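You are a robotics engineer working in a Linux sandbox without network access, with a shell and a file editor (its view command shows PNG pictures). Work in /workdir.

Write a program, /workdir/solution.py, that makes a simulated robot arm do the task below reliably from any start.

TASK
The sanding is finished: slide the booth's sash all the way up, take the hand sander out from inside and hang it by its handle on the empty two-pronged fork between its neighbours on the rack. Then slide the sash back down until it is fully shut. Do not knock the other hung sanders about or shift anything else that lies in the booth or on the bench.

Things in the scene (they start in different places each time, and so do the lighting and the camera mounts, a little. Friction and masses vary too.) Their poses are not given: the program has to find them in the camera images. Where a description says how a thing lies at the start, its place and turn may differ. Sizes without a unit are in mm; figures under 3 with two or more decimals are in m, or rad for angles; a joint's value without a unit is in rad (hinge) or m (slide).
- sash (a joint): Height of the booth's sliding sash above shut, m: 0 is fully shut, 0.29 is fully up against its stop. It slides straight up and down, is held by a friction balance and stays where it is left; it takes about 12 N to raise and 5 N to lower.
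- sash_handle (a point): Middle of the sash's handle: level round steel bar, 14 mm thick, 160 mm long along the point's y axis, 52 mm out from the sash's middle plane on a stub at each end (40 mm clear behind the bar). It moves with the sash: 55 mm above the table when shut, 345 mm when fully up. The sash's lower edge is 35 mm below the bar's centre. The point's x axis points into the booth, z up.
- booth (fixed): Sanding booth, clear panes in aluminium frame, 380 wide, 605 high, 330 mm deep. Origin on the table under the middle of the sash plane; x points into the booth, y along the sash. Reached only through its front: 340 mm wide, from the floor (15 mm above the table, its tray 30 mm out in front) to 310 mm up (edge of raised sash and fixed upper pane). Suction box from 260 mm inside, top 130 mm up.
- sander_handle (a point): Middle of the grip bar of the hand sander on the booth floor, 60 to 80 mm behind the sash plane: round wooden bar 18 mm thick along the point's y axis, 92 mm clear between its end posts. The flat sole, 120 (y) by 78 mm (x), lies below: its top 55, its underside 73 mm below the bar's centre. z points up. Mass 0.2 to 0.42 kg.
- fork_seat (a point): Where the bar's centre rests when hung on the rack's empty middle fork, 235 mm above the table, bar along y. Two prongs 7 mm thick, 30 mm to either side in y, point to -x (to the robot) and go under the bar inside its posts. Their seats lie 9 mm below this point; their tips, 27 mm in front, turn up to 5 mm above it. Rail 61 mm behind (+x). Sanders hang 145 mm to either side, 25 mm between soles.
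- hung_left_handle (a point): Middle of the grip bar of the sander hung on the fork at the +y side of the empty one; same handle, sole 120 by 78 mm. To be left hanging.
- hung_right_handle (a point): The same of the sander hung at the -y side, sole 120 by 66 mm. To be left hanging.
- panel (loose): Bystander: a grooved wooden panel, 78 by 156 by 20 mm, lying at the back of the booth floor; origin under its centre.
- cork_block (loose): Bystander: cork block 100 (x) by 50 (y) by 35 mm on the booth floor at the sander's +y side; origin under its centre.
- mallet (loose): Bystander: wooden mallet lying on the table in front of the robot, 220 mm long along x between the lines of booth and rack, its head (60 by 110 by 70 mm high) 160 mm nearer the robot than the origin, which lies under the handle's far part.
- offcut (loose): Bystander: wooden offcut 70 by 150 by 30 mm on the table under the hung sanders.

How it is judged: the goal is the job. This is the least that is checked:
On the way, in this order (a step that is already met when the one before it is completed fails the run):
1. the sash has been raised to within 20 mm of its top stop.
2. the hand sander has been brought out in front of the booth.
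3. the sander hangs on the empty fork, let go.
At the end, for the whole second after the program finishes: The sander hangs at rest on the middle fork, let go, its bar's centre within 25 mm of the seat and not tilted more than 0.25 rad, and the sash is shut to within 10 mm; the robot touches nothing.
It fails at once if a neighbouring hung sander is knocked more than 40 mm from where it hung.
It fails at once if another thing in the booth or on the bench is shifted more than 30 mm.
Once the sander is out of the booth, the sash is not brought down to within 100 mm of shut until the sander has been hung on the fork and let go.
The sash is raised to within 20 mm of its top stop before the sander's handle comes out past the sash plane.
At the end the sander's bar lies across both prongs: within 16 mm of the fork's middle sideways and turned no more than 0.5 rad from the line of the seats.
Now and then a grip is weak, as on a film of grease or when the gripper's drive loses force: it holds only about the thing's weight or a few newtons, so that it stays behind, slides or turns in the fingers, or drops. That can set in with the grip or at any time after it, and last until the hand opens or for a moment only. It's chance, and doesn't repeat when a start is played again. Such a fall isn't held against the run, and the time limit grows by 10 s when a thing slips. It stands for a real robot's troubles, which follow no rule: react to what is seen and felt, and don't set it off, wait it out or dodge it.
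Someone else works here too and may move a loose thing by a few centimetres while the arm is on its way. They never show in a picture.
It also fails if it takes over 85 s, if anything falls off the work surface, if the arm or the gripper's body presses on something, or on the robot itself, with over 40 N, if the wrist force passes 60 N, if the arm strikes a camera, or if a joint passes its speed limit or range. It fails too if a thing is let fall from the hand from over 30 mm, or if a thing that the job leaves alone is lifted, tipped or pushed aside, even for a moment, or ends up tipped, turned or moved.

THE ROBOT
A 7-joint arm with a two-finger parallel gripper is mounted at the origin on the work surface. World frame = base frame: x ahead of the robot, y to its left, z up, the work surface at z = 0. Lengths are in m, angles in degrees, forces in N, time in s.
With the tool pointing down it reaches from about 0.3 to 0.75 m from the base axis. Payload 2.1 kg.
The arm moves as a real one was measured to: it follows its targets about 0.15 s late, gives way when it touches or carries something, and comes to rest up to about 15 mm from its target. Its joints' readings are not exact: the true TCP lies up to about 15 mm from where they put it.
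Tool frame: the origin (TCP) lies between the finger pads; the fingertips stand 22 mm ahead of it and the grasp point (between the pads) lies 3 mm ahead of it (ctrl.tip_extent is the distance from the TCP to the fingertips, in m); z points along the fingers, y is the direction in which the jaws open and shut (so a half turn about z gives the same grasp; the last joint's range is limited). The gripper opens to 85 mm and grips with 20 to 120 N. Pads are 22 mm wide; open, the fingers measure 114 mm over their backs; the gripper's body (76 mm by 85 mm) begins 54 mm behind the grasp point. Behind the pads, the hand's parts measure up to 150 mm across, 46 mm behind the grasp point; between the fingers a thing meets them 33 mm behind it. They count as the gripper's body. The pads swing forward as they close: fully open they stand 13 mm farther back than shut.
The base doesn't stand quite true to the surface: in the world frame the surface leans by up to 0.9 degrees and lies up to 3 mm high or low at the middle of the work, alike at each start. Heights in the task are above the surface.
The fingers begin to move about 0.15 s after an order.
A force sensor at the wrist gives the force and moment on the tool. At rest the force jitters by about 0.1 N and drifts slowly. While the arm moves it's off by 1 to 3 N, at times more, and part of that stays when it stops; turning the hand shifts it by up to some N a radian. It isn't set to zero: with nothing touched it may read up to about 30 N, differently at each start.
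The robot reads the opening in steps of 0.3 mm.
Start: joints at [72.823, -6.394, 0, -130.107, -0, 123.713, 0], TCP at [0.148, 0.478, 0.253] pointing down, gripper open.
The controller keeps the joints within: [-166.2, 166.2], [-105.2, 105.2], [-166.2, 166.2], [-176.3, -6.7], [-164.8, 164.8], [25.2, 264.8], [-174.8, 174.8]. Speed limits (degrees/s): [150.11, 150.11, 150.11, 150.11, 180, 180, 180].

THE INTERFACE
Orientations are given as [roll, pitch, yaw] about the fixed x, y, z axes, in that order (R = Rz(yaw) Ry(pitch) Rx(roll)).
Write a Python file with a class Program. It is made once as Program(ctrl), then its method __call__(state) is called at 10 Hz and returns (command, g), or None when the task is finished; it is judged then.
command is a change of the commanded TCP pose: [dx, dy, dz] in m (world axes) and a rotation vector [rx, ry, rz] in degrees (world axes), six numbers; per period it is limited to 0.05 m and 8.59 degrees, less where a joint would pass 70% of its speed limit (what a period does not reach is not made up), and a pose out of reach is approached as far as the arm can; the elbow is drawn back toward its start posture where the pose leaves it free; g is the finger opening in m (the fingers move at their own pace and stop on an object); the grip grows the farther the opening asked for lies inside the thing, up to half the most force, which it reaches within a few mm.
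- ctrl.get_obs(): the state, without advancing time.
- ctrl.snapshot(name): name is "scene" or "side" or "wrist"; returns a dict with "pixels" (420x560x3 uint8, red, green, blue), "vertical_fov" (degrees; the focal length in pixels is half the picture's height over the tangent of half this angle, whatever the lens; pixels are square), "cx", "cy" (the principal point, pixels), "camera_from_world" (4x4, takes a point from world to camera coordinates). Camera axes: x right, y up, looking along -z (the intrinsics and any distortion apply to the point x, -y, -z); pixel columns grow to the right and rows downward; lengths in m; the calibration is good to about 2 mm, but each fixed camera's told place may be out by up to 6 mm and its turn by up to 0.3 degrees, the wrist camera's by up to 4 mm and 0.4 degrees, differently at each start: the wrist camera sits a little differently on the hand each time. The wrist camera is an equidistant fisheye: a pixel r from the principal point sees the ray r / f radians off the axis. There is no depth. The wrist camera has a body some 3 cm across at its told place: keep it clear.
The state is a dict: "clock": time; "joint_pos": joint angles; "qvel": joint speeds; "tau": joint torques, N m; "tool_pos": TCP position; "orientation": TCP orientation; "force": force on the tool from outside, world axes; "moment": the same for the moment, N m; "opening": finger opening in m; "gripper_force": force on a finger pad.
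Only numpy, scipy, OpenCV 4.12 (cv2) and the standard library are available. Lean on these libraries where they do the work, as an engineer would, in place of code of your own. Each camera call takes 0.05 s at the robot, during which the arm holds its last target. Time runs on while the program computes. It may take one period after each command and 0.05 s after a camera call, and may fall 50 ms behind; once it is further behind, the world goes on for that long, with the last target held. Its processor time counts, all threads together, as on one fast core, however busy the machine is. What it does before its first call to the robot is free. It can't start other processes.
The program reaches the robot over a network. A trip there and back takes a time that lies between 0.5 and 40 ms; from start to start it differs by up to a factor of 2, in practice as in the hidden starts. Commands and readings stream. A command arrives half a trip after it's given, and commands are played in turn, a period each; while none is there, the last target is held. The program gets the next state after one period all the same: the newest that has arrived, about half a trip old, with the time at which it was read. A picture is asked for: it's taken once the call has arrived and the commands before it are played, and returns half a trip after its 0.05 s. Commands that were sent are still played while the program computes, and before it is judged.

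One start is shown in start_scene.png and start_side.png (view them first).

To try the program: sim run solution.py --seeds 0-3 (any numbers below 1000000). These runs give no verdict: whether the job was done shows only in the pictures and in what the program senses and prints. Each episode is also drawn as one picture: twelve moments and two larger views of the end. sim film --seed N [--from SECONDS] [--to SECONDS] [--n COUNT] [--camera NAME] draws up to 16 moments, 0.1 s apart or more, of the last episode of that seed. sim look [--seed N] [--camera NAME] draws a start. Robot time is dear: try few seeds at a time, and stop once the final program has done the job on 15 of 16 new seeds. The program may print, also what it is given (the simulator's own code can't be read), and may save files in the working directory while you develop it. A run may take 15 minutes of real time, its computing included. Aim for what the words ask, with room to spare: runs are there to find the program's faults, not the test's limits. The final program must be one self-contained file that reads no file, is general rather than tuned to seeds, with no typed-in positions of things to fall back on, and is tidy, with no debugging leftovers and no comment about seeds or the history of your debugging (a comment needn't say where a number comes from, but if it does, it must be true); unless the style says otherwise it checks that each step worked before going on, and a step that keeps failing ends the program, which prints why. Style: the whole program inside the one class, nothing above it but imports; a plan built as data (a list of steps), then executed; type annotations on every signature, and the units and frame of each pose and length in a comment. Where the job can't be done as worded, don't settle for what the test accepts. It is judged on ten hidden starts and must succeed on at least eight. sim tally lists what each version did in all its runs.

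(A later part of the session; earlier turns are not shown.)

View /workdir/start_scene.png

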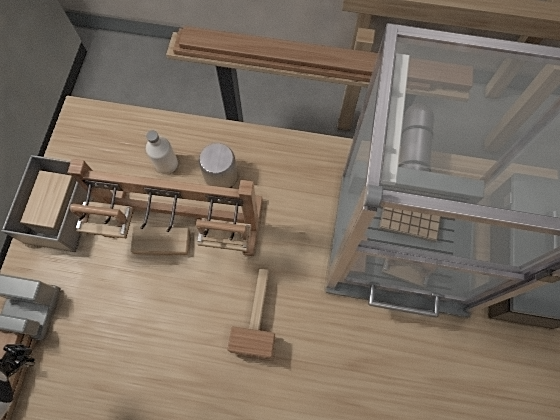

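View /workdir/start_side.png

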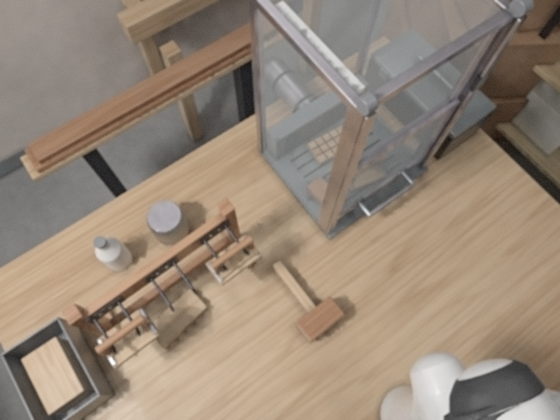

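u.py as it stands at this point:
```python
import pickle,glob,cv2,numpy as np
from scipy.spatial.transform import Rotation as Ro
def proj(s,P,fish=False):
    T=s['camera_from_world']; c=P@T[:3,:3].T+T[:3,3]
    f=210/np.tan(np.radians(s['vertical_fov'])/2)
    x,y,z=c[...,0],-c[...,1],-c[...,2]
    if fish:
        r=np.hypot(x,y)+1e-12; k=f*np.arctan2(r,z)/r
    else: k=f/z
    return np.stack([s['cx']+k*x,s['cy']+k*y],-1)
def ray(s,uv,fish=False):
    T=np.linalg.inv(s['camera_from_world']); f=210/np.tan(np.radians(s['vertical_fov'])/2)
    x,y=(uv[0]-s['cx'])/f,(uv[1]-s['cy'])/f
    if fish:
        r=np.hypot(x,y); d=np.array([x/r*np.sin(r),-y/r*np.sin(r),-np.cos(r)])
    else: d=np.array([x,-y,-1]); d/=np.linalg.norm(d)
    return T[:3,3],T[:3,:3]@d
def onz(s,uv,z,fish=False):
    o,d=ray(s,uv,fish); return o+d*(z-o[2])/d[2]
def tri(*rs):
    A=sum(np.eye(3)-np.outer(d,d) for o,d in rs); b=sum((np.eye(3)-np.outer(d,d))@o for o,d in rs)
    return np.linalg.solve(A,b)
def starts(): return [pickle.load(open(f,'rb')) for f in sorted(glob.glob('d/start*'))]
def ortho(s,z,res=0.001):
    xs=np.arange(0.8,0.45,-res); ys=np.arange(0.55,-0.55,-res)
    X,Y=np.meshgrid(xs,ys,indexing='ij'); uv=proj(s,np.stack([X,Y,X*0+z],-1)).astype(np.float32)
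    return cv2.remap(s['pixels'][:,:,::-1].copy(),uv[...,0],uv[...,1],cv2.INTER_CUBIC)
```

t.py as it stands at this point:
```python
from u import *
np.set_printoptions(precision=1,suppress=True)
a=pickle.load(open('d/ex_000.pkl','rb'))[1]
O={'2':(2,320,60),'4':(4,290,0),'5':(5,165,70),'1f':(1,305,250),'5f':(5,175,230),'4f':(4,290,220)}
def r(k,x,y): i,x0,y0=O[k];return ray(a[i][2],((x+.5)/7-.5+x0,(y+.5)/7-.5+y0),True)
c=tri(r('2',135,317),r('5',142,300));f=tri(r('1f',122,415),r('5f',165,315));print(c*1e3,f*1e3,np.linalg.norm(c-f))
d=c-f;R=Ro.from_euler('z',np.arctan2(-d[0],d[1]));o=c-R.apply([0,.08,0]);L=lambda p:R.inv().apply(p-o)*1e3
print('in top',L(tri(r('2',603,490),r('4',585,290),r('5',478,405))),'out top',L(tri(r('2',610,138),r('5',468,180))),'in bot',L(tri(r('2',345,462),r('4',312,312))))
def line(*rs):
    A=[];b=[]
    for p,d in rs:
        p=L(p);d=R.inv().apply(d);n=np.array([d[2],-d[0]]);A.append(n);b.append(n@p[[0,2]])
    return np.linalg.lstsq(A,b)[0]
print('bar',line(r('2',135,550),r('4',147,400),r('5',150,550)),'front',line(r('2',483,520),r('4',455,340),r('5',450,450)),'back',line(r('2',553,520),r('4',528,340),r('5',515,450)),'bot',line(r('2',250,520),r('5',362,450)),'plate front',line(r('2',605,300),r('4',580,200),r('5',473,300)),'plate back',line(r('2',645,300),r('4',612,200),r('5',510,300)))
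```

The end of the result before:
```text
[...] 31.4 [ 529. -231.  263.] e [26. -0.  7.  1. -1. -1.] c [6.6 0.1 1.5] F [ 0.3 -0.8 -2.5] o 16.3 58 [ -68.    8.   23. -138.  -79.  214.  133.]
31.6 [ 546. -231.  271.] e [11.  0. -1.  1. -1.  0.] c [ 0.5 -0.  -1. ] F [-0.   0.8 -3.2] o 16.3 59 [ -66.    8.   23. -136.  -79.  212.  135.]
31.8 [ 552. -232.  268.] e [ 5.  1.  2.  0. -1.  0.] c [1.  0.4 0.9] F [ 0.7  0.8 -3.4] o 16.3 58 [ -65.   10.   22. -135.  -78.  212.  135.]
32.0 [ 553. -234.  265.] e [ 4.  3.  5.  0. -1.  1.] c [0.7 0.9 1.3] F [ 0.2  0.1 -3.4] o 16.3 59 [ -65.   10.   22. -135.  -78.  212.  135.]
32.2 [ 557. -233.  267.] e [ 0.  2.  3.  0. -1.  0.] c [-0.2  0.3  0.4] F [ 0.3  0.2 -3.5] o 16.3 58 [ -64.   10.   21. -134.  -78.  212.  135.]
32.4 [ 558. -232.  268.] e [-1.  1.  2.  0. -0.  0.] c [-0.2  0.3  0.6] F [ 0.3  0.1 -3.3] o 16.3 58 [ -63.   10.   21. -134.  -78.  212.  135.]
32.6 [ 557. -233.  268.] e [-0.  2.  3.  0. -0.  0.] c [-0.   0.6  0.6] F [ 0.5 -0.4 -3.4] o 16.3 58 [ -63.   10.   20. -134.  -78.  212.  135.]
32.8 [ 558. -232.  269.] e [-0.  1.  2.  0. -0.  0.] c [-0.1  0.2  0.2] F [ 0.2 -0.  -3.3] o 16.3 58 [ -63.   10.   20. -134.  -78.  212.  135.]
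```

```bash
cd /workdir; cat > t.py <<'E'
from u import *
np.set_printoptions(precision=2,suppress=True)
def ch(px):
    L=np.log(cv2.GaussianBlur(px.astype(np.float32),(0,0),.9)+5);return L[...,0]-L[...,2],L[...,0]-L[...,1]
S=starts()
for o in S[:12]:
    print([np.array([np.median(c[r]) for c in ch(o[n]['pixels'])]) for n,r in (('wrist',np.s_[:220]),('scene',np.s_[280:,100:460]),('side',np.s_[250:350,380:]))])
ims=[]
_,f=pickle.load(open('d/r000.pkl','rb'));b=pickle.load(open('d/ex_001.pkl','rb'))[1]
for px,s in [(f[3][1][1][0]['pixels'],0),(f[5][1][0][0]['pixels'],0),(f[10][1][0][0]['pixels'],0),(b[4][2]['pixels'],1),(b[9][2]['pixels'],1)]:
    c,r=ch(px);c0,r0=[np.median(x[:220]) for x in ch(S[s]['wrist']['pixels'])]
    cm=lambda x:cv2.applyColorMap((np.clip(x,0,1)*255).astype(np.uint8),cv2.COLORMAP_JET)
    ims.append(np.hstack([px[:,:,::-1],cm((c-c0+.6)/1.0),cm((r-r0+.2)/.5)]))
cv2.imwrite('big.png',np.vstack(ims))
E
python3 t.py
```

View /workdir/big.png

```text
[array([0.4 , 0.19], dtype=float32), array([0.34, 0.17], dtype=float32), array([0.37, 0.19], dtype=float32)]
[array([0.39, 0.17], dtype=float32), array([0.36, 0.16], dtype=float32), array([0.34, 0.14], dtype=float32)]
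[array([0.41, 0.17], dtype=float32), array([0.39, 0.18], dtype=float32), array([0.37, 0.17], dtype=float32)]
[array([0.4 , 0.17], dtype=float32), array([0.37, 0.16], dtype=float32), array([0.35, 0.15], dtype=float32)]
[array([0.4 , 0.18], dtype=float32), array([0.36, 0.17], dtype=float32), array([0.35, 0.17], dtype=float32)]
[array([0.37, 0.15], dtype=float32), array([0.32, 0.13], dtype=float32), array([0.33, 0.14], dtype=float32)]
[array([0.39, 0.18], dtype=float32), array([0.35, 0.17], dtype=float32), array([0.34, 0.16], dtype=float32)]
[array([0.41, 0.17], dtype=float32), array([0.39, 0.18], dtype=float32), array([0.36, 0.16], dtype=float32)]
[array([0.39, 0.18], dtype=float32), array([0.33, 0.15], dtype=float32), array([0.28, 0.14], dtype=float32)]
[array([0.41, 0.19], dtype=float32), array([0.35, 0.18], dtype=float32), array([0.36, 0.18], dtype=float32)]
[array([0.44, 0.18], dtype=float32), array([0.35, 0.16], dtype=float32), array([0.38, 0.17], dtype=float32)]
[array([0.43, 0.2 ], dtype=float32), array([0.38, 0.19], dtype=float32), array([0.35, 0.17], dtype=float32)]
```

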